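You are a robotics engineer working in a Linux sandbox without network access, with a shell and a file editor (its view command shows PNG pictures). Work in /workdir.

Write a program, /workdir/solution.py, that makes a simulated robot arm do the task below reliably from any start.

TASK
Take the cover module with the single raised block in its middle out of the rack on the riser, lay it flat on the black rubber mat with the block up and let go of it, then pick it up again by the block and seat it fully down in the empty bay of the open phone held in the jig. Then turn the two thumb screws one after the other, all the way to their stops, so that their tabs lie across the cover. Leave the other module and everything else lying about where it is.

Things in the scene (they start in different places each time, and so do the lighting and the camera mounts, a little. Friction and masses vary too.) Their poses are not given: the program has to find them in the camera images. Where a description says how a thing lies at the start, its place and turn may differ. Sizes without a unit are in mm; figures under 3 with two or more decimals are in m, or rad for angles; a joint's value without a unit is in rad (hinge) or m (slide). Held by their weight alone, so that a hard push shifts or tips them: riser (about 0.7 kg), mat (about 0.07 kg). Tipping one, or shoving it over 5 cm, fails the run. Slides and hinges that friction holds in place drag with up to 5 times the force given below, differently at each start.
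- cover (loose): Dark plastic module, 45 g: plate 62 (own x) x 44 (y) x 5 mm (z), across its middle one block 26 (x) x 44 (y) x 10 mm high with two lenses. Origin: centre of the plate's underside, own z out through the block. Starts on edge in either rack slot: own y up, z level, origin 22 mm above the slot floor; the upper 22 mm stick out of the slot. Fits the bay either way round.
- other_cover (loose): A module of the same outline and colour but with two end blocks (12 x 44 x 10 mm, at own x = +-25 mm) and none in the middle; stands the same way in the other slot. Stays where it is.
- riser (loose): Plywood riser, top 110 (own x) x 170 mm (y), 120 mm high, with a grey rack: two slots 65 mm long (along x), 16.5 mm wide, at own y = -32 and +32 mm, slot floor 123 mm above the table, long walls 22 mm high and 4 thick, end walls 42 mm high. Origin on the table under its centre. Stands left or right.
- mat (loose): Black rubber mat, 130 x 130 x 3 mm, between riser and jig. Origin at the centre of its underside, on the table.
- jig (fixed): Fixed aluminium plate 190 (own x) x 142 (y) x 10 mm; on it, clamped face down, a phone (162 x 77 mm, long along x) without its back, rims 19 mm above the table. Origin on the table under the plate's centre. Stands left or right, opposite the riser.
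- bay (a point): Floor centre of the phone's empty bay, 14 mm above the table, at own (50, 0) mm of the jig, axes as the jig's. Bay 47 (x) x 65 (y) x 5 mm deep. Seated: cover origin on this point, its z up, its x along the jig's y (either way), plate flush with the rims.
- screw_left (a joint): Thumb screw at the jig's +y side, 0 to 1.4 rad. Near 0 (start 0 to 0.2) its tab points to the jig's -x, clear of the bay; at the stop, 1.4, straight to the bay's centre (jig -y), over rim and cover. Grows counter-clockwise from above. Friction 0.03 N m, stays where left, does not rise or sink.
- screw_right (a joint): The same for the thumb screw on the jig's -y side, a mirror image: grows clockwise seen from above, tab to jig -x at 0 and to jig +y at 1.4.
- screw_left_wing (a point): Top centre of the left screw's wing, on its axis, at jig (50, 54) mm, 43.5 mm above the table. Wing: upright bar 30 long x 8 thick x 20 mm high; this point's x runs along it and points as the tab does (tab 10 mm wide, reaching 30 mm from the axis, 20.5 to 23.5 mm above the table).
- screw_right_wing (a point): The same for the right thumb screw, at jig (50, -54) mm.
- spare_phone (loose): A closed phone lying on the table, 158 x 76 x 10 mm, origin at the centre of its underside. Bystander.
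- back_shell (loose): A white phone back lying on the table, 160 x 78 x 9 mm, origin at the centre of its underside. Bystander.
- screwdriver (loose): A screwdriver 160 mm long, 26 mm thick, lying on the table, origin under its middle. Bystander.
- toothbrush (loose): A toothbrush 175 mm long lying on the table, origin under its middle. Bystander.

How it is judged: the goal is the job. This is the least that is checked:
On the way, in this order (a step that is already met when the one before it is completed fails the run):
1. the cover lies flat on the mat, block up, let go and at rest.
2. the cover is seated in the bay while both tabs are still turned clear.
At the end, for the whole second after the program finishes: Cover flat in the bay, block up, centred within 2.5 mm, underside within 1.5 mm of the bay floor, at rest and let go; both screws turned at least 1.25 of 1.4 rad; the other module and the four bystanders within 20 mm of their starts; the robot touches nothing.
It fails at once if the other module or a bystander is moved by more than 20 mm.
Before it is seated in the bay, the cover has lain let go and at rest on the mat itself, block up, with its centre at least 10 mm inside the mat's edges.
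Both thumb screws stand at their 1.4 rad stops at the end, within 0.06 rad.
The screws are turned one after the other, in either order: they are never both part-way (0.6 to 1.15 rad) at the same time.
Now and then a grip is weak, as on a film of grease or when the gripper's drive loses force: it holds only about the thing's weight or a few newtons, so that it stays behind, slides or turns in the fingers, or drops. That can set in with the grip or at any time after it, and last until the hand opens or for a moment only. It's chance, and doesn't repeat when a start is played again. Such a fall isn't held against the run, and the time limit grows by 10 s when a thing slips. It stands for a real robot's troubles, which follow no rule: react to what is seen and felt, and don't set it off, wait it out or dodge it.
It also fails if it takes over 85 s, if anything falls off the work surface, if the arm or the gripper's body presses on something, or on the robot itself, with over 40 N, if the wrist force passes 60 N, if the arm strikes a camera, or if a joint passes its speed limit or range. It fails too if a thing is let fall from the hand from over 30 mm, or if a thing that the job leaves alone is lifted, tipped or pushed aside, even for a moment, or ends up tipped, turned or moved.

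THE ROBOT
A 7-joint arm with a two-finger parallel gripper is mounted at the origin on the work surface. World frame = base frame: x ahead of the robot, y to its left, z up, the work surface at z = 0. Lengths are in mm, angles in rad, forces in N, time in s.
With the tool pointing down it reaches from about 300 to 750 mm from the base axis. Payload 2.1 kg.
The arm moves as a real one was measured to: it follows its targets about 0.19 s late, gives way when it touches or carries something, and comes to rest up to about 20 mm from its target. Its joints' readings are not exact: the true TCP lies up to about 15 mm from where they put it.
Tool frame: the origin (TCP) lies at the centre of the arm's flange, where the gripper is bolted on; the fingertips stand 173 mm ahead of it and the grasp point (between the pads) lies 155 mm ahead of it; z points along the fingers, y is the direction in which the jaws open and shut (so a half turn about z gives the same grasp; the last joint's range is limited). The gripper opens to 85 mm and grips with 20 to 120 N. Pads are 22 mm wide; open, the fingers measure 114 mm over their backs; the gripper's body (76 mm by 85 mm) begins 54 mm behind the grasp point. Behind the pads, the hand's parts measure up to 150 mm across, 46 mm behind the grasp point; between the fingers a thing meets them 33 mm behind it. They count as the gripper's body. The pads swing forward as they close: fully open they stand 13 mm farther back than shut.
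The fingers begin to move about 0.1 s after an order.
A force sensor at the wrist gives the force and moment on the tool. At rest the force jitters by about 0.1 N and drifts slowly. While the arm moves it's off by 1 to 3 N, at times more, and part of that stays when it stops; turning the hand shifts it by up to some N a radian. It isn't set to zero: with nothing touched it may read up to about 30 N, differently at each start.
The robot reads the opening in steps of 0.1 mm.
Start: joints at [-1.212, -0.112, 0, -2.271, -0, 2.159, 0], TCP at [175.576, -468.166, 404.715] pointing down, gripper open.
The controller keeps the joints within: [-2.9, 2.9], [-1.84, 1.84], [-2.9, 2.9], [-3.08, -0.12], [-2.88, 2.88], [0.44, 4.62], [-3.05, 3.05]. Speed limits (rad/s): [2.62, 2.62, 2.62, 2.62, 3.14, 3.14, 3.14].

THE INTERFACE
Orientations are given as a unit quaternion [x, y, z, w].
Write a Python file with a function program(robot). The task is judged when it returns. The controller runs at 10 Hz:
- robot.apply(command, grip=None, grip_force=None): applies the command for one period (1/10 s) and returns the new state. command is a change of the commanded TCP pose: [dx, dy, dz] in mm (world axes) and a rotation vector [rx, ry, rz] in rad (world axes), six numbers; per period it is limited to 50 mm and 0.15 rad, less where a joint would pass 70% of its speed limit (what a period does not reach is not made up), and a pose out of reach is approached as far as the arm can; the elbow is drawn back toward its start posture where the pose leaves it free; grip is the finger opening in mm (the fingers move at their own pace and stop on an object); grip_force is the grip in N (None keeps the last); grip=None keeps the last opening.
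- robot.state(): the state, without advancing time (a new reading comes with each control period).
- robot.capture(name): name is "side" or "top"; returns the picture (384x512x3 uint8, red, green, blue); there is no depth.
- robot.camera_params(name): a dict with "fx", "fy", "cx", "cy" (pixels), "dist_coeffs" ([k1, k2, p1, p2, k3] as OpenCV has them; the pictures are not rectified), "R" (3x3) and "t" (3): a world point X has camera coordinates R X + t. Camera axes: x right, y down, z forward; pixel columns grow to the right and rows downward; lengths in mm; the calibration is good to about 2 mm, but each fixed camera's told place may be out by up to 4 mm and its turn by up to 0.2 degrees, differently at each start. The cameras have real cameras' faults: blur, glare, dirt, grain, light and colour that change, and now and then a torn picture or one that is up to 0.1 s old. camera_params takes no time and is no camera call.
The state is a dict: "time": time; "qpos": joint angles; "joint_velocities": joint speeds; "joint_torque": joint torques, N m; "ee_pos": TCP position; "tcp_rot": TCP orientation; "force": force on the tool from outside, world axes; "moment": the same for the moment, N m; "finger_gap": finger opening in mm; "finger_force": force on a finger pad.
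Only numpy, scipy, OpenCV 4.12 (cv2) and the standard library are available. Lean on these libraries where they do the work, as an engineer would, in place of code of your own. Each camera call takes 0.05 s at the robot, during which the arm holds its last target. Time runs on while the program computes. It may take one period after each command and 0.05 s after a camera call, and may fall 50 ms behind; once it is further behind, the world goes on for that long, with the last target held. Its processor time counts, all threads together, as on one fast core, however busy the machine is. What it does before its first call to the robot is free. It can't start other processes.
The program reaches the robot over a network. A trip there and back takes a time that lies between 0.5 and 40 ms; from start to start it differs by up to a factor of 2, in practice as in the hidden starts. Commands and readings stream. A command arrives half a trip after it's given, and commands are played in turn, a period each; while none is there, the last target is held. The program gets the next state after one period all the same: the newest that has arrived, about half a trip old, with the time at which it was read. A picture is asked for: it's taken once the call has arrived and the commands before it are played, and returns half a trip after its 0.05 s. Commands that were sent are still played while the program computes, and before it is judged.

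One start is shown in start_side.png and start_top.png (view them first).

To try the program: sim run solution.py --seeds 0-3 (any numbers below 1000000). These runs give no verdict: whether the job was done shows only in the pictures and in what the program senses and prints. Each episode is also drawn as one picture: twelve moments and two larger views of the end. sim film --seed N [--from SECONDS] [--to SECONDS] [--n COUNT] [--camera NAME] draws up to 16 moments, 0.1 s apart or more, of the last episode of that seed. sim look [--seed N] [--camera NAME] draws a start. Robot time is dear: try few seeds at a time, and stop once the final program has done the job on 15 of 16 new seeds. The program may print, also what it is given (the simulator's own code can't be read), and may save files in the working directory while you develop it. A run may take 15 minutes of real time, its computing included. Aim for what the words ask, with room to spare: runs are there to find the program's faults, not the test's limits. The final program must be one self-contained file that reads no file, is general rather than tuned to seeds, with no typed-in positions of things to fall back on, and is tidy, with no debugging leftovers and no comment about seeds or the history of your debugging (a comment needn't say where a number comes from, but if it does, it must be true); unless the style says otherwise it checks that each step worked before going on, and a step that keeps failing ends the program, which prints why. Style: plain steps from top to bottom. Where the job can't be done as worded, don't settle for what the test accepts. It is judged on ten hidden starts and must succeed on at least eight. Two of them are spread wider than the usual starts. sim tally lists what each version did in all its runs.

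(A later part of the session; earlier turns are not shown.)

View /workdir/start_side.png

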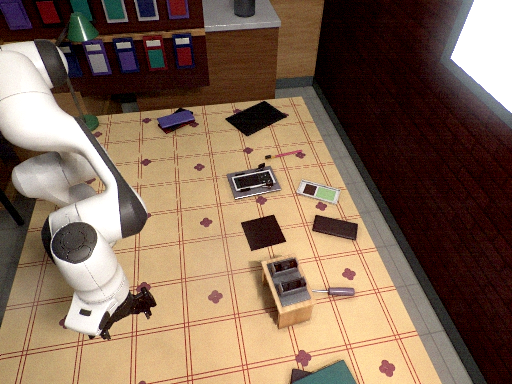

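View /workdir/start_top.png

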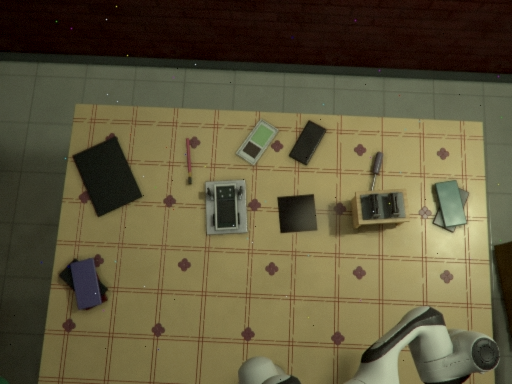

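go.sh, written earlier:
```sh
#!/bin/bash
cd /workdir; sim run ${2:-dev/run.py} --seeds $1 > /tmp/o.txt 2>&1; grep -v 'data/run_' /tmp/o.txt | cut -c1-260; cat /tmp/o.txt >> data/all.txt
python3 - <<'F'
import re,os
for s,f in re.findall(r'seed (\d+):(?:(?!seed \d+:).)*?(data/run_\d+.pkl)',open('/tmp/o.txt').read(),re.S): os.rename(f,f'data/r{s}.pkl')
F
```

```bash
cd /workdir && wc -l solution.py && sed -n 1,420p solution.py
```

```bash
cd /workdir && sed -n 420,1000p solution.py
```

```bash
cd /workdir && ls . dev data | head -120; cat dev/go.sh dev/run.py dev/ft.py dev/fr.py dev/drop.py; sim tally
```

```text
882 solution.py
"""Take the cover out of the rack, lay it on the mat, seat it in the phone, turn both screws.

Lengths are in mm and angles in rad. A thing's pose is (x, y, yaw). The hand's pose is
(x, y, z, yaw, lean, roll) of the point between the fingertips: the jaws shut across the yaw
direction, and a positive lean tilts the hand's body toward that direction.
The steps of the job are at the end of the file, in do_job.
"""
from collections import namedtuple
from itertools import product

import cv2
import numpy as np
from scipy.ndimage import shift as shift_image, uniform_filter1d
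from scipy.optimize import least_squares, minimize
from scipy.spatial.transform import Rotation

cv2.setNumThreads(1)
QUARTER = np.pi / 2

# The things
MAT_TOP = 3.0
PLATE = 5.0
SLOT_FLOOR = 123.0
SLOTS = (32.0, -32.0)
BAY_X, BAY_FLOOR = 50.0, 14.0
SCREW_Y, SCREW_TRAVEL = 54.0, 1.4

# The arm
LINKS = ((0, 333, 0), (0, 0, -1), (0, 316, 1), (82.5, 0, 1), (-82.5, 384, -1), (0, 0, 1), (88, 107, 1))
FINGERTIP = 173.0
PAD_HALF_WIDTH = 11.0
JOINT_ZERO = np.array([-2.0, 2.0, 7.5, -4.7, 17.0, -8.2, 0.0]) / 1000   # true minus read angle
JOINT_FRICTION = np.array([0.78, 0.80, 0.54, 0.76, 0.55, 0.54, 0.44])   # N m
JOINT_STIFFNESS = np.diag([28.0, 21.0, 36.0, 18.0, 25.0, 18.0, 7.0])    # N m / rad
TOOL_STIFFNESS = np.diag([375.0] * 3 + [14.5] * 3)                      # N / m, N m / rad
JOINT_STEP = np.array([0.14] * 4 + [0.18] * 3)                          # most per period
SAG = 2.5                                                               # N of uncompensated weight
TO_SI = np.array([1e-3] * 3 + [1.0] * 3)

# The grips: the opening to come in with, and the gap that is read when the pads press.
Grip = namedtuple("Grip", "opening gap")
BLOCK_IN_RACK, BLOCK, PLATE_ENDS, WING = Grip(32.5, 23.5), Grip(41.0, 24.0), Grip(80.0, 60.0), Grip(41.0, 6.5)
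GRIP_FORCE = 60.0
SAFE_HEIGHT = 200.0      # of the fingertips, above everything on the table

# A cover at rest: the pose of its middle, with its length across the yaw direction, how far
# its block is tilted from upward toward that direction, and the height of what it rests on.
Cover = namedtuple("Cover", "pose tilt floor")
BLOCK_UP, ON_EDGE, BLOCK_DOWN = 0.0, QUARTER, np.pi
Scene = namedtuple("Scene", "mat jig riser")


class Failure(Exception):
    """The job cannot go on."""


class Setback(Exception):
    """A step did not work and may be tried again."""


# ---------------------------------------------------------------- geometry

def place(pose, points):
    """World coordinates of points given in the frame of a thing."""
    c, s = np.cos(pose[2]), np.sin(pose[2])
    return np.asarray(points, float) @ [[c, s, 0], [-s, c, 0], [0, 0, 1]] + [pose[0], pose[1], 0]


def within(pose, points, length, width):
    """Which of the points lie over a rectangle centred on a thing."""
    own = place((0, 0, -pose[2]), np.asarray(points) - [pose[0], pose[1], 0])
    return (abs(own[..., 0]) < length / 2) & (abs(own[..., 1]) < width / 2)


def floor_height(scene, points):
    """Height of the surface under points: bay, phone, jig plate, mat or table."""
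    bay = (*place(scene.jig, [BAY_X, 0, 0])[:2], scene.jig[2])
    return np.select([within(bay, points, 8, 8), within(scene.jig, points, 162, 77),
                      within(scene.jig, points, 190, 142), within(scene.mat, points, 130, 130)],
                     [BAY_FLOOR, 19.0, 10.0, MAT_TOP], 0.0)


def grid(xs, ys, zs):
    return np.stack(np.meshgrid(xs, ys, zs, indexing="ij"), -1).reshape(len(xs), -1, 3)


def hand_pose(point, yaw, lean=0.0, roll=0.0):
    return np.array([*point, yaw, lean, roll])


def raised(pose, height):
    return pose + [0, 0, height, 0, 0, 0]


def attitude(pose):
    return Rotation.from_euler("ZYX", [pose[3], pose[4], np.pi + pose[5]])


def twist_to(pose, point, turn):
    return np.r_[pose[:3] - point, (attitude(pose) * turn.inv()).as_rotvec()]


def link_frames(joints):
    frames = [np.eye(4)]
    for (a, d, twist), angle in zip(LINKS, joints):
        c, s, flat = np.cos(angle), np.sin(angle), 1 - abs(twist)
        frames.append(frames[-1] @ [[c, -s, 0, a], [s * flat, c * flat, -twist, -twist * d],
                                    [s * twist, c * twist, flat, flat * d], [0, 0, 0, 1]])
    return np.array(frames[1:])


def kinematics(joints, reach):
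    """Position, attitude and Jacobian of the point `reach` ahead of the flange."""
    frames = link_frames(joints)
    axes, origins = frames[:, :3, 2], frames[:, :3, 3]
    point = origins[-1] + reach * axes[-1]
    return point, Rotation.from_matrix(frames[-1, :3, :3]), np.hstack([np.cross(axes, point - origins), axes]).T


def in_reach(pose):
    """Whether the wrist stays well within the stretched arm's length from the shoulder."""
    x, y, z = attitude(pose).inv().apply(pose[:3] - [0, 0, 333]) - [0, 0, FINGERTIP + 107]
    return np.hypot(np.hypot(x, y) - 88, z) < 695


# ---------------------------------------------------------------- the arm

class Arm:
    """Steers the fingertips to about 1 mm by offsetting the commands for friction and sag."""

    def __init__(self, robot):
        self.robot = robot
        self.state = robot.state()
        self.command = self.state["ee_pos"], Rotation.from_quat(self.state["tcp_rot"])
        self.goals = [self.pose] * 3
        self.forces = [self.state["force"]] * 3
        self.trim = self.free_trim = np.zeros(6)
        self.opening = None
        self.holding = None

    @property
    def joints(self):
        return self.state["qpos"] + JOINT_ZERO

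    @property
    def pose(self):
        point, turn, _ = kinematics(self.joints, FINGERTIP)
        return hand_pose(point, *(turn * Rotation.from_euler("X", np.pi)).as_euler("ZYX"))

    @property
    def goal(self):
        return self.goals[-1]

    @property
    def gap(self):
        return self.state["finger_gap"]

    @property
    def firm(self):
        return self.state["finger_force"] > GRIP_FORCE / 2

    def step(self, goal):
        """One control period toward the goal."""
        point, turn, jacobian = kinematics(self.joints, FINGERTIP)
        flange = kinematics(self.joints, 0)[2] * TO_SI[:, None]
        inverse = np.linalg.pinv(jacobian * TO_SI[:, None]) * TO_SI
        speeds = self.state["joint_velocities"]
        velocity = 10 * twist_to(goal, self.goal[:3], attitude(self.goal))
        error = twist_to(self.goals[0], point, turn)      # the arm runs late, so against an older goal
        self.goals = self.goals[1:] + [goal]

        # Push each joint through its friction in the direction in which it should move.
        wanted = inverse @ (velocity + error / 0.35) + speeds - inverse @ jacobian @ speeds
        torque = JOINT_FRICTION * np.tanh(wanted / 0.005) + SAG * flange[2]
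        stiffness = JOINT_STIFFNESS + flange.T @ TOOL_STIFFNESS @ flange
        offset = jacobian @ (np.linalg.solve(stiffness, torque) - JOINT_ZERO)

        # Bounded feedback on what remains, so that the arm stays soft in contact.
        unit = np.repeat([1.0, 0.004], 3)
        slow = 1 / (1 + np.sum((velocity / unit / 75) ** 2))
        error = np.clip(error, -1.3 * unit, 1.3 * unit)
        self.trim = np.clip(self.trim + 0.08 * slow * error, -4 * unit, 4 * unit)
        offset += self.trim + 0.45 * error + 0.04 * slow * (velocity - jacobian @ speeds)

        # Keep within the controller's limits, so that the commanded pose stays known.
        turn = Rotation.from_rotvec(offset[3:]) * attitude(goal)
        point = goal[:3] + offset[:3] - turn.apply([0, 0, FINGERTIP])
        change = np.r_[point - self.command[0], (turn * self.command[1].inv()).as_rotvec()]
        change /= max(1, np.linalg.norm(change[:3]) / 49, np.linalg.norm(change[3:]) / 0.148,
                      np.abs(np.linalg.pinv(flange) @ (change * TO_SI) / JOINT_STEP).max())
        self.command = self.command[0] + change[:3], Rotation.from_rotvec(change[3:]) * self.command[1]
        self.state = self.robot.apply(change, grip=self.opening, grip_force=GRIP_FORCE)
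        self.forces = self.forces[1:] + [self.state["force"]]
        if self.holding and self.gap < self.holding.gap - 5:
            self.holding = None
            raise Setback("the fingers lost what they held")

    def wait(self, periods):
        for _ in range(periods):
            self.step(self.goal)

    def move(self, *stops, speed=320.0, turn_speed=1.2):
        """Pass through the stops with rounded corners and a soft start and end."""
        path = [self.goal] * 3
        for stop in stops:
            way = stop - path[-1]
            seconds = max(np.linalg.norm(way[:3]) / speed, np.linalg.norm(way[3:]) / turn_speed)
            path += list(np.linspace(path[-1], stop, int(10 * seconds) + 2)[1:])
        for goal in uniform_filter1d(np.array(path + [path[-1]] * 2), 5, axis=0, mode="nearest")[1:]:
            self.step(goal)

    def settle(self):
        """Wait in free air until the hand is at its goal."""
        for _ in range(4):
            for _ in range(8):
                self.wait(1)
                point, turn, _ = kinematics(self.joints, FINGERTIP)
                error = twist_to(self.goal, point, turn)
                miss = max(np.linalg.norm(error[:3]), 100 * np.linalg.norm(error[3:]))
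                if miss < 1.3:
                    break
            if miss < 2.5:
                self.free_trim = self.trim
                return
            # A lasting error means that the controller cut a command short: make it up.
            shift = error[:3] - np.cross(error[3:], turn.apply([0, 0, FINGERTIP]))
            self.command = self.command[0] - shift, Rotation.from_rotvec(-error[3:]) * self.command[1]
        raise Failure(f"the arm stays {miss:.0f} mm from its goal")

    def feel(self, stop, speed, limit):
        """Move in a straight line; stop early and return True if the force changes by `limit`."""
        rest = np.mean(self.forces, axis=0)
        periods = int(10 * np.linalg.norm(stop[:3] - self.goal[:3]) / speed) + 2
        for goal in [*np.linspace(self.goal, stop, periods)[1:], stop, stop, stop, stop]:
            self.step(goal)
            if np.linalg.norm(self.state["force"] - rest) > limit:
                self.ease()
                return True
        return False

    def ease(self):
        """Stop pressing: take the present position as the goal."""
        point = self.pose[:3]
        self.goals = [np.r_[point, goal[3:]] for goal in self.goals]
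        self.trim = self.free_trim

    def fingers(self, opening):
        """Open or shut the fingers and wait until they have stopped."""
        self.holding, self.opening = None, opening
        self.wait(2)
        for _ in range(12):
            before = self.gap
            self.wait(1)
            if abs(self.gap - before) < 0.3:
                break

    def grip(self, grip):
        """Shut the fingers and check that they press firmly on something of the right width."""
        self.fingers(0.0)
        if abs(self.gap - grip.gap) > 3 or not self.firm:
            raise Setback(f"the fingers shut to {self.gap:.1f} mm with {self.state['finger_force']:.0f} N")
        self.holding = grip

    def lift(self, height):
        """Lift straight up. If the grip weakens while the thing is still low, put it back."""
        start = self.goal
        for rise in np.r_[1, 3, 6, 10:height:6, height]:
            self.step(raised(start, rise))
            if rise <= 22 and not self.firm:
                self.holding = None
                self.feel(start, 50, 3.0)
                raise Setback("the grip went weak")


# ---------------------------------------------------------------- the cameras

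class Camera:
    def __init__(self, robot, name):
        self.robot, self.name = robot, name
        told = robot.camera_params(name)
        self.turn, self.shift = np.array(told["R"]), np.array(told["t"], float)
        self.focal, self.centre = np.array([told["fx"], told["fy"]]), np.array([told["cx"], told["cy"]])
        self.radial = np.array(told["dist_coeffs"])[[4, 1, 0]]
        self.first, self.first_joints = self.picture(5), robot.state()["qpos"]

    @property
    def eye(self):
        return -self.turn.T @ self.shift

    def picture(self, frames=3):
        """The median of some frames, which drops torn ones and grain."""
        return np.median([self.robot.capture(self.name) for _ in range(frames)], axis=0).astype(np.float32)

    def project(self, points):
        seen = np.asarray(points) @ self.turn.T + self.shift
        flat = seen[..., :2] / seen[..., 2:]
        scale = np.polyval([*self.radial, 1], (flat ** 2).sum(-1, keepdims=True))
        return flat * scale * self.focal + self.centre

    def sample(self, picture, points):
        pixels = self.project(points).astype(np.float32)
        return cv2.remap(picture, pixels, None, cv2.INTER_LINEAR, borderMode=cv2.BORDER_REPLICATE)

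    def correct(self, offset):
        """Take into account that things appear shifted by the level offset (x, y)."""
        self.shift = self.shift + self.turn[:, :2] @ offset


def table_level(camera, picture):
    """The usual brightness of the table in front of the robot."""
    return np.median(camera.sample(picture, grid(np.arange(300, 700, 10), np.arange(-400, 400, 10), [0])).mean(2))


def patch(picture, corner, size):
    return cv2.getRectSubPix(picture, (size, size), tuple(corner + (size - 1) / 2))


def draw(polygons, colours, size, fine):
    """Paint the convex hulls of polygons, in order and with smooth edges, into a square patch."""
    canvas = np.zeros((size * fine, size * fine, len(colours[0])), np.uint8)
    for corners, colour in zip(polygons, colours):
        hull = cv2.convexHull(np.rint(((corners + 0.5) * fine - 0.5) * 16).astype(np.int32))
        cv2.fillConvexPoly(canvas, hull, [255 * float(c) for c in colour], cv2.LINE_8, 4)
    shares = cv2.resize(canvas, (size, size), interpolation=cv2.INTER_AREA).astype(np.float32) / 255
    return cv2.GaussianBlur(shares, (0, 0), 0.6)


# ---------------------------------------------------------------- seeing the mat, jig and riser

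# Height of each thing's look, and the look as rectangles (x, y, length, width, light, grey).
LOOKS = {
    "mat": (MAT_TOP, [(0, 0, 160, 160, 0, 0), (0, 0, 130, 130, -1, 0.3)]),
    "jig": (15, [(0, 0, 216, 168, 0, 0), (0, 0, 190, 142, -0.2, 1), (0, 0, 162, 77, 0.1, 1),
                 (0, 0, 147, 65, -1, 0.7)]),
    "riser": (SLOT_FLOOR, [(0, 0, 110, 170, 0, 0), (0, 0, 84, 140, -0.6, 1), (0, 32, 65, 18, -1, 0.7),
                           (0, -32, 65, 18, -1, 0.7)]),
}
# Length, width and height of the mat, of the phone inside its rims, and of the rack's base.
OUTLINES = {"mat": (130, 130, MAT_TOP - 1), "jig": (147, 65, 19), "riser": (83, 141, SLOT_FLOOR)}


def search(cameras, name):
    """Rough pose of a thing: correlate its look with both views, mapped onto its plane."""
    height, rectangles = LOOKS[name]
    cell = 7.0
    xs, ys = np.arange(230, 830, cell), np.arange(-560, 560, cell)
    maps = []
    for camera in cameras:
        colour = camera.sample(cv2.GaussianBlur(camera.first, (0, 0), 0.7), grid(xs, ys, [height]))
        colour /= np.median(colour, axis=(0, 1))
        grey = np.log((colour[..., 2] + 0.15) / (colour[..., :2].mean(2) + 0.15))
        maps.append(np.dstack([colour.mean(2).clip(0, 1.3), 2 * grey.clip(-0.1, 0.5)]))
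    span = np.arange(-19, 20) * cell
    best, pose = 0, None
    for yaw in np.linspace(-0.75, 0.75, 11):
        points = place((0, 0, -yaw), grid(span, span, [0]))
        shares = [np.clip(np.minimum(length / 2 - abs(points[..., :1] - x),
                                     width / 2 - abs(points[..., 1:2] - y)) / cell + 0.5, 0, 1)
                  for x, y, length, width, _, _ in rectangles]
        look = 0
        for share, rectangle in zip(shares, rectangles):
            look = look * (1 - share) + share * rectangle[4:]
        window = shares[0] / shares[0].sum()
        look = (look - (look * window).sum((0, 1))) * shares[0]
        look *= np.sqrt(window.max()) / np.linalg.norm(look)
        score = 0
        for seen in maps:
            match = sum(cv2.filter2D(seen[..., k], -1, look[..., k]) for k in (0, 1))
            spread = cv2.filter2D((seen ** 2).sum(2), -1, window) - (cv2.filter2D(seen, -1, window) ** 2).sum(2)
            score = score + match / np.sqrt(spread + 0.01) / len(maps)
        if score.max() > best:
            i, j = np.unravel_index(score.argmax(), score.shape)
            best, pose = score.max(), np.array([xs[i], ys[j], yaw])
    if best < 0.35:
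        raise Failure(f"the {name} is not in the pictures")
    return pose


def fit_outline(camera, name, pose):
    """Refine a thing's pose from the four edges of a rectangle that is darker inside."""
    length, width, height = OUTLINES[name]
    picture = camera.first.mean(2)
    if name == "riser":
        # Shadows fall across the rack, so take the mix of colours in which its grey is black.
        inside = place(pose, grid(np.arange(-30, 31, 5), [-55, -5, 0, 5, 55], [height]))
        grey = np.median(camera.sample(camera.first, inside), axis=(0, 1)) + 1
        picture = camera.first[..., :2].mean(2) - camera.first[..., 2] * grey[:2].mean() / grey[2]
    for reach in (12, 7, 7):
        across = np.arange(-reach, reach + 0.1, 0.5)
        rows, shifts = [], []
        for k, (depth, span) in enumerate([(length, width), (width, length)] * 2):
            edge = pose + [0, 0, k * QUARTER]
            for along in np.array([-0.3, 0, 0.3]) * span:
                strip = grid(depth / 2 + across, along + np.linspace(-0.13, 0.13, 9) * span, [height])
                slope = np.gradient(camera.sample(picture, place(edge, strip)).mean(1))
                shifts.append(np.average(across, weights=(slope - slope.max() / 2).clip(1e-9)))
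                rows.append([np.cos(edge[2]), np.sin(edge[2]), -along, k % 2, 1 - k % 2])
        rows = np.array(rows)       # unknowns: the pose, and how much blur widens the rectangle
        pose = pose + least_squares(lambda x: rows @ x - shifts, np.zeros(5), lambda x: rows,
                                    loss="soft_l1", f_scale=0.5).x[:3]
    return pose


def middle_block_score(top, side, riser, slot):
    """Positive for a module with its block in the middle: recesses look darker than block tops."""
    score = 0
    for camera, height, weight in ((top, 163, 1.0), (side, 167, 0.5)):
        for xs, sign in (([-8, -4, 0, 4, 8], 1), ([-26, -23, -20, 20, 23, 26], -1)):
            points = place(riser, grid(xs, slot - np.array([1.5, 3, 5]), [height]))
            score += sign * weight * np.log(camera.sample(camera.first, points).mean() + 10)
    return score


# ---------------------------------------------------------------- seeing the hand

def finger_parts(gap):
    """The corners of the convex parts that make up the hand's silhouette, in the tool frame."""
    pad = gap / 2
    pivot = np.array([pad + 7.5, 71.7 + np.sqrt(57.5 ** 2 - (pad - 5.7) ** 2)])
    heel, knuckle = pivot + [18, -6.5], pivot + [11.9, -53.8]
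```

```text
    heel, knuckle = pivot + [18, -6.5], pivot + [11.9, -53.8]
    ring = np.array([(np.cos(a), np.sin(a)) for a in np.arange(8) * np.pi / 4])

    def bar(one, other, radius):
        return np.vstack([one + radius * ring, other + radius * ring])

    tip, root = pivot[1] + 40.7, pivot[1] + 5
    profiles = [(6.6, [(pad + 0.5, tip), (pad + 11, tip), (pad + 0.5, root), (pad + 14, root)]),
                (6.7, bar(pivot, heel, 5.6)), (13.6, bar((13.2, 71.7), pivot, 5.4)),
                (12.0, bar(knuckle, heel, 5.3)),
                (9.8, [(0, 30), (37, 30), (39.2, 70), (18.4, 99.4), (0, 99.4)])]
    return [np.array([(x, side * y, z) for x in (-half, half) for y, z in profile])
            for half, profile in profiles for side in (-1, 1)]


def clutter(camera, spot):
    """How much darker than the table the background is behind fingers shown at a spot."""
    behind = camera.sample(camera.first, spot + grid(np.arange(-70, 71, 5), np.arange(-15, 60, 5), [0, 25, 50]))
    return np.mean(np.clip(1 - behind.mean(2) / table_level(camera, camera.first), 0, 1))


def hand_offset(camera, picture, joints, gap):
    """The level offset at which a picture shows the fingers, and the misfit of their silhouette."""
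    size = 64
    flange, turn, _ = kinematics(joints, 0)
    middle = flange + turn.apply([0, 0, 130])
    corner = np.rint(camera.project(middle) - size / 2)

    def silhouette(parts):
        outlines = [camera.project(turn.apply(part) + flange) - corner for part in parts]
        return draw(outlines, [[1]] * len(parts), size, 8)

    seen, behind = patch(picture.mean(2), corner, size), patch(camera.first.mean(2), corner, size)
    hand = silhouette(finger_parts(gap))
    front = silhouette([[(x, side * y, z) for x in (-20, 20) for side in (-1, 1) for y, z in ((80, 85), (55, 182))]])
    near = (front > 0.5) & (cv2.dilate(hand, np.ones((7, 7))) > 0.3)
    moved = np.zeros(2)
    for reach in (6, 1):
        whole = np.rint(moved).astype(int)
        window, share = np.roll(near, whole, (0, 1)), np.roll(hand, whole, (0, 1))
        light = np.percentile((seen / (behind + 1))[window & (share < 0.05)], 60)
        contrast = light * behind - np.percentile(seen[window & (share > 0.7)], 25)
        darkening = (light * behind - seen) / np.median(contrast[window])
        contrast /= np.median(contrast[window])
        tries = whole + np.mgrid[-reach:reach + 1, -reach:reach + 1].reshape(2, -1).T
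        whole = min(tries, key=lambda t: np.abs(np.roll(darkening, -t, (0, 1))
                                                - hand * np.roll(contrast, -t, (0, 1)))[near].mean())
        window = np.roll(near, whole, (0, 1))
        fit = least_squares(lambda t: (darkening - shift_image(hand, t, order=2) * contrast)[window],
                            whole + 0.01, loss="soft_l1", f_scale=0.2, xtol=1e-3)
        moved = fit.x
    per_mm = (camera.project(middle + np.eye(3)[:2]) - camera.project(middle)).T
    return np.linalg.solve(per_mm, moved[::-1]), np.abs(fit.fun).mean()


# ---------------------------------------------------------------- seeing a loose cover

def cover_faces():
    """Corners, normal and paint (facing x, y or z, or gold) of the faces: plate, contacts, block."""
    def box(low, high):
        corners = np.array(list(product(*zip(low, high))), float)
        return [(corners[corners[:, k] == bound[k]], sign * np.eye(3)[k], k)
                for k in range(3) for sign, bound in ((-1, low), (1, high))]

    contacts = [(grid([-9, 9], [side * 17.5, side * 27.5], [-2.5]).reshape(4, 3), [0, 0, 1], 3) for side in (-1, 1)]
    faces = box((-22, -31, -7.5), (22, 31, -2.5)) + contacts + box((-22, -13, -2.5), (22, 13, 7.5))
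    return [np.array(column) for column in zip(*faces)]


FACE_CORNERS, FACE_NORMALS, FACE_PAINTS = cover_faces()


class Change:
    """A camera's present picture beside its first one."""
    SIZE = 40

    def __init__(self, camera, joints):
        self.camera, self.seen = camera, camera.picture()
        self.table = table_level(camera, self.seen)
        ratio = ((self.seen + 8) / (camera.first + 8))[::2, ::2]
        light = cv2.medianBlur((100 * ratio).clip(0, 255).astype(np.uint8), 27).astype(np.float32) / 100
        self.behind = (camera.first + 8) * cv2.resize(light, self.seen.shape[1::-1]) - 8
        self.valid = np.ones(self.seen.shape[:2], np.float32)
        for posture in (joints, camera.first_joints):      # blank out the arm, now and then
            spine = np.vstack([link_frames(posture)[:, :3, 3], kinematics(posture, FINGERTIP - 50)[0]])
            for part in np.stack([spine[:-1], spine[1:]], axis=1):
                width = 180 * camera.focal[0] / np.linalg.norm(part[1] - camera.eye)
                cv2.polylines(self.valid, [camera.project(part).astype(np.int32)], False, 0, int(width))

    def misfit(self, residual, behind):
        """Per pixel, how badly a residual is explained by grain or by shadows that come and go."""
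        level = behind.mean(-1)
        most = np.clip(3 * level / self.table - 1, 0, 1)
        gain = np.clip((residual * behind).sum(-1) / ((behind ** 2).sum(-1) + 1), -0.45, most)
        return np.log1p(((residual - 0.9 * gain[..., None] * behind) ** 2).mean(-1) / (5 + 0.04 * level) ** 2)

    def evidence(self, points):
        """How much has changed in a cover-sized spot around each of the points."""
        changed = self.misfit(self.seen - self.behind, self.behind)
        changed = np.clip(changed - 0.7, 0, 1) * self.valid * (self.seen.mean(2) < self.table)
        return self.camera.sample(cv2.GaussianBlur(changed, (0, 0), 4.5), points)

    def scorer(self, point):
        """A function that tells how much of the change around a point a given cover explains."""
        corner = np.rint(self.camera.project(point) - self.SIZE / 2)
        seen, behind = (patch(p, corner, self.SIZE).reshape(-1, 3) for p in (self.seen, self.behind))
        valid = patch(self.valid, corner, self.SIZE).ravel()
        dark = behind.mean(1) < 0.45 * self.table
        if dark.mean() > 0.3:                              # the sheen on the mat changes as a whole
            behind = behind + np.outer(dark, np.median((seen - behind)[dark], axis=0))
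        without = self.misfit(seen - behind, behind) @ valid

        def score(cover):
            turn = Rotation.from_euler("ZY", [cover.pose[2], cover.tilt]).as_matrix()
            middle = np.array([*cover.pose[:2], cover.floor + (22 if cover.tilt == ON_EDGE else 7.5)])
            view = (self.camera.eye - middle) @ turn
            shown = np.flatnonzero(FACE_NORMALS @ view > 0)[::1 if view[2] > 0 else -1]
            outlines = self.camera.project(FACE_CORNERS[shown] @ turn.T + middle) - corner
            shares = draw(outlines, np.eye(4)[FACE_PAINTS[shown]], self.SIZE, 4).reshape(-1, 4)
            uncovered = behind * (1 - shares.sum(1, keepdims=True))
            weighted = shares.T * valid
            colours = np.linalg.solve(weighted @ shares + 0.1 * np.eye(4), weighted @ (seen - uncovered))
            colours[:3] = colours[:3].clip(0, 0.8 * self.table)
            return without - self.misfit(seen - uncovered - shares @ colours, behind) @ valid

        return score


def fit_cover(changes, scene, point):
    """The resting cover that best explains the change around a point, and each view's score."""
    scorers = [change.scorer(point) for change in changes]

    def cover_at(x, y, arc, tilt):
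        return Cover(np.array([x, y, arc / 30]), tilt, float(floor_height(scene, [x, y, 0])))

    def cost(pose, tilt):
        cover = cover_at(*pose, tilt)
        return (20 if tilt == BLOCK_UP else 0) - sum(score(cover) for score in scorers)   # gold is an extra paint

    def refine(pose, tilt, step, tolerance):
        options = {"initial_simplex": pose + step * np.eye(4, 3, -1), "xatol": tolerance, "fatol": np.inf}
        fit = minimize(cost, pose, (tilt,), method="Nelder-Mead", options=options)
        return fit.fun, fit.x, tilt

    fits = []
    for tilt, first_yaw in ((BLOCK_UP, 0), (BLOCK_DOWN, 0), (ON_EDGE, 0), (ON_EDGE, -np.pi)):
        starts = [np.array([*point[:2], 30 * (first_yaw + yaw)]) for yaw in np.arange(8) * np.pi / 8]
        fits.append(refine(min(starts, key=lambda pose: cost(pose, tilt)), tilt, 6, 1.5))
    fits = [refine(pose, tilt, 3, 0.3) for _, pose, tilt in sorted(fits, key=lambda fit: fit[0])[:2]]
    _, pose, tilt = min(fits, key=lambda fit: fit[0])
    print("fits", point, [round(-f[0]) for f in fits], [round(score(cover_at(*pose, tilt))) for score in scorers], cover_at(*pose, tilt))
    cover = cover_at(*pose, tilt)
    return cover, [score(cover) for score in scorers]


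def find_cover(changes, scene, near):
    """The cover where it lies off the riser, or None. Places close to `near` are tried first."""
    points = grid(np.arange(330, 760, 4.0), np.arange(-500, 500, 4.0), [10.0])
    points[..., 2] += floor_height(scene, points)
    by_top, by_side = (change.evidence(points) for change in changes)
    evidence = (by_top + 0.1) * (by_side + 0.1) * ~within(scene.riser, points, 130, 190)
    evidence /= 1 + np.sum((points[..., :2] - near) ** 2, axis=-1) / 150 ** 2
    for _ in range(3):
        point = points.reshape(-1, 3)[evidence.argmax()]
        cover, scores = fit_cover(changes, scene, point)
        if sum(scores) > 200 or min(scores) > 30:
            return cover
        evidence[np.linalg.norm(points - point, axis=-1) < 45] = 0
    return None


# ---------------------------------------------------------------- the steps

def survey(arm, top, side):
    """Find the mat, the jig and the riser, and line both cameras up with the arm."""
    rough = {name: search((top, side), name) for name in Scene._fields}
    poses = {name: fit_outline(top, name, rough[name]) for name in rough}
    between = [fit_outline(side, name, rough[name]) - poses[name] for name in ("mat", "jig")]
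    side.correct(np.mean(between, axis=0)[:2])

    # Show the fingers to both cameras against bare table. The wide swing keeps the elbow up.
    spots = grid(np.arange(420, 600, 30), np.arange(0, 161, 40), [240]).reshape(-1, 3)
    spots = sorted(spots, key=lambda spot: clutter(top, spot) + clutter(side, spot))
    arm.opening = BLOCK.opening
    swing = [hand_pose([560, -200, 250], -QUARTER)]
    for spot in spots[:9:4]:
        arm.move(*swing, hand_pose(spot, -QUARTER, -0.8), speed=400)
        swing = []
        arm.settle()
        arm.wait(2)
        sights = []
        for camera in (side, top):
            before, picture = arm.joints, camera.picture()
            arm.state = arm.robot.state()
            sights.append((camera, picture, (before + arm.joints) / 2, arm.gap))
        (by_side, side_misfit), (by_top, top_misfit) = (hand_offset(*sight) for sight in sights)
        print("hand", by_side, side_misfit, by_top, top_misfit)
        if np.linalg.norm(by_side - by_top) < 4.5 and max(side_misfit, top_misfit) < 0.4:
            offset = (2 * by_top + by_side) / 3
            top.correct(offset)
            side.correct(offset)
            return Scene(*(poses[name] - [*offset, 0] for name in Scene._fields))
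    raise Failure("the two cameras disagree about where the hand is")


def take_from_rack(arm, riser, slot):
    """Grip the block's sides with the hand leaning, and draw the cover straight up."""
    sideways = [0.0, -2.5, 2.5]
    for _ in range(5):
        for lean in (0.7, 0.6, 0.5, 0.45):
            # The pads' upper corners just reach the plate, their ends stay above the slot's wall.
            point = [sideways[0], slot + 3 - PAD_HALF_WIDTH * np.cos(lean), SLOT_FLOOR + 29.5]
            grip = hand_pose(place(riser, point), riser[2] - QUARTER, lean)
            if in_reach(raised(grip, 50)):
                break
        above = grip + np.r_[place((0, 0, riser[2]), [0, -10, 26]), 0, 0, 0]
        arm.opening = BLOCK_IN_RACK.opening
        arm.move(raised(above, 25), above)
        arm.settle()
        try:
            if arm.feel(grip, 30, 3.0) and arm.pose[2] > grip[2] + 3:
                sideways = np.roll(sideways, -1)
                raise Setback("a finger met something on the way into the rack")
            arm.wait(1)
            print("at", arm.pose - grip)
            arm.grip(BLOCK_IN_RACK)
            arm.lift(46)
            return
        except Setback as setback:
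            print(f"Trying again: {setback}.")
            arm.fingers(BLOCK_IN_RACK.opening)
            arm.move(raised(arm.goal, 30), speed=100)
    raise Failure("the cover does not come out of the rack")


def route(scene, start, end, height):
    """Stops that lead from above one pose to above another, at a height or else over the riser."""
    if within(scene.riser, np.linspace(start[:3], end[:3], 20), 110 + 150, 170 + 150).any():
        height = SAFE_HEIGHT
    return [raised(pose, max(height - pose[2], 0)) for pose in (start, end)]


def mat_yaw(scene):
    """The hand's yaw at the mat for which a negative lean takes it away from the riser."""
    mat = scene.mat
    return np.arctan2(mat[1], mat[0]) + np.sign(scene.riser[1] - mat[1]) * 1.3


def put_down(arm, stops, down, grip):
    """Carry the cover through the stops, lower it until it rests, and let go."""
    arm.move(*stops, raised(down, 34), raised(down, 22))
    arm.settle()
    if not arm.feel(raised(down, -10), 20, 2.5):
        raise Setback("the cover did not meet the mat")
    print("put", arm.pose - down, arm.state["finger_force"])
    arm.fingers(grip.opening + 4)


def lay_on_mat(arm, scene):
    """Take the cover from above the rack, turn it block up and lay it flat on the mat."""
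    yaw, start = mat_yaw(scene), arm.goal
    down = hand_pose(place((*scene.mat[:2], yaw), [-6, 0, MAT_TOP + PLATE + PAD_HALF_WIDTH * np.cos(start[4])]),
                     yaw, start[4] - QUARTER)
    away = scene.mat[:2] - scene.riser[:2]
    beside = hand_pose([*(scene.riser[:2] + 185 * away / np.linalg.norm(away)), 215], start[3])
    beside[3] += np.clip(yaw - start[3], -0.7, 0.7)
    low = hand_pose([*scene.mat[:2], 60], yaw - np.clip(yaw - beside[3], -0.4, 0.4))
    put_down(arm, [raised(start, 6), start + [0, 0, 25, 0, -0.1, 0], beside, low], down, BLOCK)


def look_for_cover(arm, cameras, scene):
    """Take the open hand out of the cameras' way and find the cover. None: it is back in the rack."""
    here = arm.goal
    back = hand_pose([305, np.clip(here[1] + 90, -200, 200), SAFE_HEIGHT], here[3])
    arm.move(*route(scene, raised(here, 20), back, 65), speed=400)
    for _ in range(2):
        arm.wait(2)
        cover = find_cover([Change(camera, arm.joints) for camera in cameras], scene, here[:2])
        if cover is not None:
            return cover
    if not within(scene.riser, here[:3], 110 + 60, 170 + 60):
        raise Failure("the cover is nowhere to be seen")
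    return None


def reach_for(arm, scene, pose, grip):
    """Come down over a loose cover with open fingers."""
    arm.opening = grip.opening
    arm.move(*route(scene, arm.goal, pose, 85)[1:], raised(pose, 24), speed=400)
    arm.settle()


def nearest_half_turn(yaw, wanted):
    return yaw + np.pi * np.round((wanted - yaw) / np.pi)


def pick_by_block(arm, scene, cover):
    """Grip the block from above, with the fingertips on the plate, and lift it."""
    pose = hand_pose([*cover.pose[:2], cover.floor + PLATE - 1], nearest_half_turn(cover.pose[2], arm.goal[3] / 3))
    reach_for(arm, scene, pose, BLOCK)
    for tries_left in (2, 1, 0):
        arm.feel(raised(pose, -4), 25, 3.0)
        print("pick", arm.pose - pose)
        if arm.pose[2] > pose[2] + 8:
            raise Setback("a finger landed on the block")
        arm.goals = [raised(arm.goal, 1.5)] * 3      # the pads swing forward as they shut
        try:
            arm.grip(BLOCK)
            arm.lift(16)
            return
        except Setback as setback:
            if not tries_left or arm.gap < BLOCK.gap - 3:
                raise
            print(f"Gripping again: {setback}.")
            arm.fingers(BLOCK.opening)
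            arm.move(raised(pose, 6))
            arm.wait(2)


def return_to_mat(arm, scene, cover):
    """Bring a dropped cover to the mat. Unless its block is up, hold its ends and roll it over."""
    if cover.tilt == BLOCK_UP:
        grip = BLOCK
        pick_by_block(arm, scene, cover)
        down = hand_pose([*scene.mat[:2], MAT_TOP + PLATE], arm.goal[3])
    else:
        grip, yaw = PLATE_ENDS, nearest_half_turn(cover.pose[2], 0)
        if cover.tilt == ON_EDGE:
            sense, resting_height = np.cos(yaw - cover.pose[2]), 13
            pose = hand_pose(place(cover.pose, [-5, 0, cover.floor + 20]), yaw)
        else:
            free_side = cover.pose[:2] - scene.riser[:2] + [120, 0]
            sense, resting_height = np.sign(free_side @ [np.cos(yaw), np.sin(yaw)]), 26
            pose = hand_pose([*cover.pose[:2], cover.floor + 6], yaw, 0.4 * sense)
        reach_for(arm, scene, pose, grip)
        if arm.feel(pose, 30, 3.0) and arm.pose[2] > pose[2] + 5:
            raise Setback("a finger met something beside the cover")
        arm.grip(grip)
        arm.lift(16)
        facing = mat_yaw(scene)
        down = hand_pose(place((*scene.mat[:2], facing), [14, 0, MAT_TOP + resting_height]),
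                         facing if sense > 0 else facing - np.pi * np.sign(facing), -sense)
    put_down(arm, route(scene, arm.goal, hand_pose(down[:3], down[3]), 85), down, grip)


def seat(arm, scene):
    """Dip one corner of the cover into the bay, slide it into the bay's corner, level it, let go."""
    jig = scene.jig
    seated = hand_pose(place(jig, [BAY_X, 0, BAY_FLOOR + PLATE]), jig[2])

    def at(x, y, z, tilt):
        return seated + np.r_[place((0, 0, jig[2]), [x, y, z]), 0, 0.09 * tilt, 0.07 * tilt]

    here = lambda: np.round(np.r_[place((0, 0, -jig[2]), (arm.pose - seated)[:3]), (arm.pose - seated)[3:] * 100], 1)
    arm.move(*route(scene, arm.goal, at(-3, 4, 0, 1), 72), at(-3, 4, 19, 1))
    arm.settle()
    if not arm.feel(at(-3, 4, -2, 1), 16, 2.5):
        raise Setback("the cover did not meet the phone")
    print("dip", here(), arm.state["finger_force"])
    arm.move(at(-2, 3, 1, 1), at(11, -10, 1, 1), speed=20)
    print("corner", here())
    arm.move(at(8, -7, -3, 0), turn_speed=0.2)
    arm.wait(1)
    print("level", here())

    # Back off the two walls by the bay's play, just clear of the floor, and press down.
    arm.ease()
    centred = arm.goal + np.r_[place((0, 0, jig[2]), [-2.5, 1.8, 2]), 0, 0, 0]
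    arm.move(centred)
    arm.wait(2)
    print("centre", here())
    arm.move(np.r_[centred[:2], seated[2] - 6, centred[3:]])
    print("press", here())

    # With the block let go, the fingertips rest on the plate: it must be flush with the rims.
    arm.fingers(BLOCK.opening)
    arm.wait(2)
    proud = arm.pose[2] + 1 - seated[2]      # the opened pads stand 1 mm back
    print("free", here())
    arm.ease()
    if not -2.5 < proud < 1.7:
        raise Setback(f"the plate is {proud:.1f} mm off the rims' height")


def turn_screw(arm, jig, side):
    """Grip a wing and turn it until the wrist feels the stop. side is +1 for left, -1 for right."""
    stop = hand_pose(place(jig, [BAY_X, side * SCREW_Y, 28]), jig[2] + side * QUARTER)

    def short_of_stop(angle):
        return stop - [0, 0, 0, side * angle, 0, 0]

    left = SCREW_TRAVEL - 0.1
    for _ in range(4):
        start = short_of_stop(left)
        arm.move(np.r_[arm.goal[:2], 64, arm.goal[3:]], raised(start, 32), raised(start, 22))
        arm.settle()
        try:
            if arm.feel(start, 45, 4.0) and arm.pose[2] > start[2] + 5:
                raise Setback("a finger landed on the wing")
            arm.grip(WING)
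            torques = []
            for angle in np.r_[left - 0.05:0.2:-0.09, 0.16, 0.12, 0.09:-0.22:-0.025]:
                arm.ease()                    # the screw's axis guides the hand
                arm.step(np.r_[arm.goal[:3], short_of_stop(angle)[3:]])
                left = side * (stop[3] - arm.pose[3])
                torques.append(-side * arm.state["moment"][2])
                at_stop = left < 0.06 and torques[-1] - min(torques[-4:]) > 0.45    # a jump, not drift
                if at_stop or arm.gap > WING.gap + 3:
                    break
            print("screw", left, np.array(torques[-6:]) - torques[0], arm.gap, arm.state["finger_force"], (arm.pose - stop)[:3])
            arm.goals = [np.r_[arm.goal[:3], short_of_stop(left)[3:]]] * 3
            if not (at_stop and arm.firm and arm.gap < WING.gap + 1):
                left = max(left, 0) + 0.15
                raise Setback("the screw is not felt at its stop")
            arm.fingers(WING.opening)
            return
        except Setback as setback:
            print(f"Trying again: {setback}.")
            arm.fingers(WING.opening)
    raise Failure("a screw does not turn to its stop")


def do_job(robot):
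    cameras = top, side = Camera(robot, "top"), Camera(robot, "side")
    arm = Arm(robot)
    scene = survey(arm, top, side)
    slot = max(SLOTS, key=lambda slot: middle_block_score(top, side, scene.riser, slot))
    print(scene, [middle_block_score(top, side, scene.riser, slot) for slot in SLOTS])

    # Rack, mat, bay. After each turn of this loop the cameras tell what is to be done next.
    cover, has_lain_on_mat = None, False
    for _ in range(8):
        try:
            if cover is None:
                take_from_rack(arm, scene.riser, slot)
                lay_on_mat(arm, scene)
            elif cover.tilt == BLOCK_UP and has_lain_on_mat:
                pick_by_block(arm, scene, cover)
                seat(arm, scene)
                break
            else:
                return_to_mat(arm, scene, cover)
        except Setback as setback:
            print(f"Trying again: {setback}.")
            arm.fingers(max(arm.gap + 15, BLOCK.opening))
        cover = look_for_cover(arm, cameras, scene)
        if cover is not None and cover.tilt == BLOCK_UP and within(scene.mat, [*cover.pose[:2], 0], 90, 90):
            has_lain_on_mat = True
    else:
        raise Failure("the cover does not go into the bay")

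    turn_screw(arm, scene.jig, +1)
    turn_screw(arm, scene.jig, -1)
    arm.move(raised(arm.goal, 70))
    arm.wait(2)


def program(robot):
    try:
        do_job(robot)
        print("Done: the cover is seated and both screws are at their stops.")
    except Failure as failure:
        print(f"Stopped: {failure}.")
```

```text
.:
data
dev
pics
solution.py
start_side.png
start_top.png

data:
P.pkl
all.txt
coarse.pkl
dyn.pkl
fine.pkl
hv.pkl
p10.pkl
p11.pkl
p20.pkl
p21.pkl
p9.pkl
r19.pkl
r2.pkl
r20.pkl
r3.pkl
r5.pkl
r7.pkl
r8.pkl
s0.pkl
s1.pkl
s10.pkl
s11.pkl
s12.pkl
s13.pkl
s14.pkl
s15.pkl
s16.pkl
s17.pkl
s18.pkl
s19.pkl
s2.pkl
s3.pkl
s4.pkl
s5.pkl
s6.pkl
s7.pkl
s8.pkl
s9.pkl
scenes.pkl
tour10.pkl
tour11.pkl
tour13.pkl
tour2.pkl
tour2_old.pkl
tour3.pkl

dev:
cls.py
drop.json
drop.py
dyn.py
efit.py
efit2.py
ev.py
fitns.py
fr.py
ft.py
go.sh
grab.py
h7.py
hand.py
hfit.py
k2.py
kchk.py
kin.py
lg.py
lk.py
mod.py
model.py
per.py
pl.py
plot.py
poses.py
probe.py
pv.py
rb.py
rb2.py
rb3.py
rb4.py
ref.py
run.py
stop.py
tour.py
tune.py
v1.py
vp.py
zoom.py
#!/bin/bash
cd /workdir; sim run ${2:-dev/run.py} --seeds $1 > /tmp/o.txt 2>&1; grep -v 'data/run_' /tmp/o.txt | cut -c1-260; cat /tmp/o.txt >> data/all.txt
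python3 - <<'F'
import re,os
for s,f in re.findall(r'seed (\d+):(?:(?!seed \d+:).)*?(data/run_\d+.pkl)',open('/tmp/o.txt').read(),re.S): os.rename(f,f'data/r{s}.pkl')
F
import numpy as np, pickle, builtins, time, traceback
np.set_printoptions(suppress=True,precision=2,linewidth=200)
class Proxy:
    def __init__(s,r):s.r=r;s.log=[];s.pics=[];s.msgs=[];s.arm=None
    def state(s):return s.r.state()
    def camera_params(s,n):return s.r.camera_params(n)
    def capture(s,n):
        im=s.r.capture(n);s.pics.append((n,s.r.state(),im));return im
    def apply(s,c,grip=None,grip_force=None):
        if s.r.state()['time']>83:raise RuntimeError('time')
        st=s.r.apply(c,grip=grip,grip_force=grip_force);s.log.append((st,s.arm.goal.copy(),grip));return st
ns={'__name__':'sol'};exec(compile(open('/workdir/solution.py').read(),'solution.py','exec'),ns)
def program(robot):
    P=Proxy(robot);cams=[]
    def pr(*a):builtins.print('%.1f'%robot.state()['time'],*a)
    ns['print']=pr
    i0=ns['Arm'].__init__
    def init(s,r):i0(s,r);P.arm=s
    ns['Arm'].__init__=init
    c0=ns['Camera'].__init__
    def cinit(s,*a):c0(s,*a);cams.append(s)
    ns['Camera'].__init__=cinit
    calls=[]
    def wrap(name):
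        f=ns[name]
        def g(*a,**k):
            t=robot.state()['time']
            try:r=f(*a,**k)
            except Exception as e:calls.append((t,name,None,None));builtins.print('%.1f'%robot.state()['time'],name,'raised',repr(e));raise
            calls.append((t,name,[x for x in a if isinstance(x,(np.ndarray,float,int,str))],r if not hasattr(r,'_fields') else tuple(r)));return r
        ns[name]=g
    for n in('survey','take_from_rack','lay_on_mat','pick_by_block','seat','turn_screw','find_cover','return_to_mat'):
        if n in ns:wrap(n)
    try:ns['program'](P)
    except Exception:builtins.print(traceback.format_exc())
    name='data/run_%d.pkl'%(time.time()*1000%1e9)
    pickle.dump(dict(log=P.log,pics=P.pics,calls=calls,cam={n:robot.camera_params(n) for n in('top','side')},shift={c.name:c.shift for c in cams}),open(name,'wb'));builtins.print(name)
import sys,time;sys.path.insert(0,'dev')
from pv import *
np.set_printoptions(suppress=True,precision=2,linewidth=200)
for s in sys.argv[1:]:
    d,cams=pload(s);scene=S.Scene(*d['scene'])
    for tag,c,a,b,st in d['out']:
        cams[0].picture=lambda:a;cams[1].picture=lambda:b;t=time.process_time();print('==',tag,c)
        r=S.find_cover([S.Change(k,st['qpos']+S.JOINT_ZERO) for k in cams],scene,c[:2]);print('   ',round(time.process_time()-t,2))
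import sys,time;sys.path.insert(0,'dev')
from vp import *
np.set_printoptions(suppress=True,precision=2,linewidth=200)
for s in sys.argv[1:]:
    d,G,cams,sc=load(s);scene=S.Scene(*sc);print('==',s,scene.mat)
    for i in range(4,len(G)-1):
        if G[i][0]=='top' and G[i+1][0]=='side' and G[i][1]['time']>12:
            cams['top'].picture=lambda:G[i][2];cams['side'].picture=lambda:G[i+1][2]
            S.find_cover([S.Change(k,G[i][1]['qpos']+S.JOINT_ZERO) for k in cams.values()],scene,scene.mat[:2])
exec(open('/workdir/dev/run.py').read())
import json
cfg=json.load(open('/workdir/dev/drop.json'))   # [step name, periods after its start]
st={'n':None,'done':False}
_f=ns[cfg[0]]
def _g(*a):
    if not st['done'] and st['n'] is None:st['n']=0
    return _f(*a)
ns[cfg[0]]=_g
_ap=Proxy.apply
def ap(s,c,grip=None,grip_force=None):
    if st['n'] is not None and not st['done']:
        st['n']+=1
        if st['n']==cfg[1]:builtins.print('DROP at',s.arm.pose)
        if cfg[1]<=st['n']<cfg[1]+2:grip=30.
        if st['n']>=cfg[1]+2:st['done']=True
    return _ap(s,c,grip,grip_force)
Proxy.apply=ap
version 1, dev/grab.py: 4 runs, on seeds 0-3; peak wrist force 0 N, highest fall 0 mm, largest shift of a thing to be left alone 0 mm
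version 2, dev/grab.py: 16 runs, on seeds 4-19; peak wrist force 0 N, highest fall 0 mm, largest shift of a thing to be left alone 0 mm
version 3, dev/dyn.py: 1 runs, on seeds 1; peak wrist force 1 N, highest fall 0 mm, largest shift of a thing to be left alone 0 mm
version 4, dev/tour.py: 1 runs, on seeds 2; peak wrist force 22 N, highest fall 0 mm, largest shift of a thing to be left alone 0 mm
version 5, dev/tour.py: 5 runs, on seeds 2-3,10-11,13; peak wrist force 11 N, highest fall 0 mm, largest shift of a thing to be left alone 0 mm
version 6, dev/run.py: 4 runs, on seeds 2-3; peak wrist force 16 N, highest fall 0 mm, largest shift of a thing to be left alone 4 mm
version 7, dev/probe.py: 2 runs, on seeds 2-3; peak wrist force 6 N, highest fall 0 mm, largest shift of a thing to be left alone 0 mm
version 8, dev/poses.py: 2 runs, on seeds 20-21; peak wrist force 16 N, highest fall 4 mm, largest shift of a thing to be left alone 6 mm
version 9, dev/stop.py: 1 runs, on seeds 20; peak wrist force 15 N, highest fall 0 mm, largest shift of a thing to be left alone 6 mm
version 10, dev/run.py: 6 runs, on seeds 3,5,19-20; peak wrist force 13 N, highest fall 0 mm, largest shift of a thing to be left alone 1 mm
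version 11, dev/drop.py: 3 runs, on seeds 7-9; peak wrist force 15 N, highest fall 133 mm, largest shift of a thing to be left alone 0 mm
version 12, dev/poses.py: 3 runs, on seeds 9-11; peak wrist force 11 N, highest fall 5 mm, largest shift of a thing to be left alone 0 mm
The program as it stands hasn't run.
```

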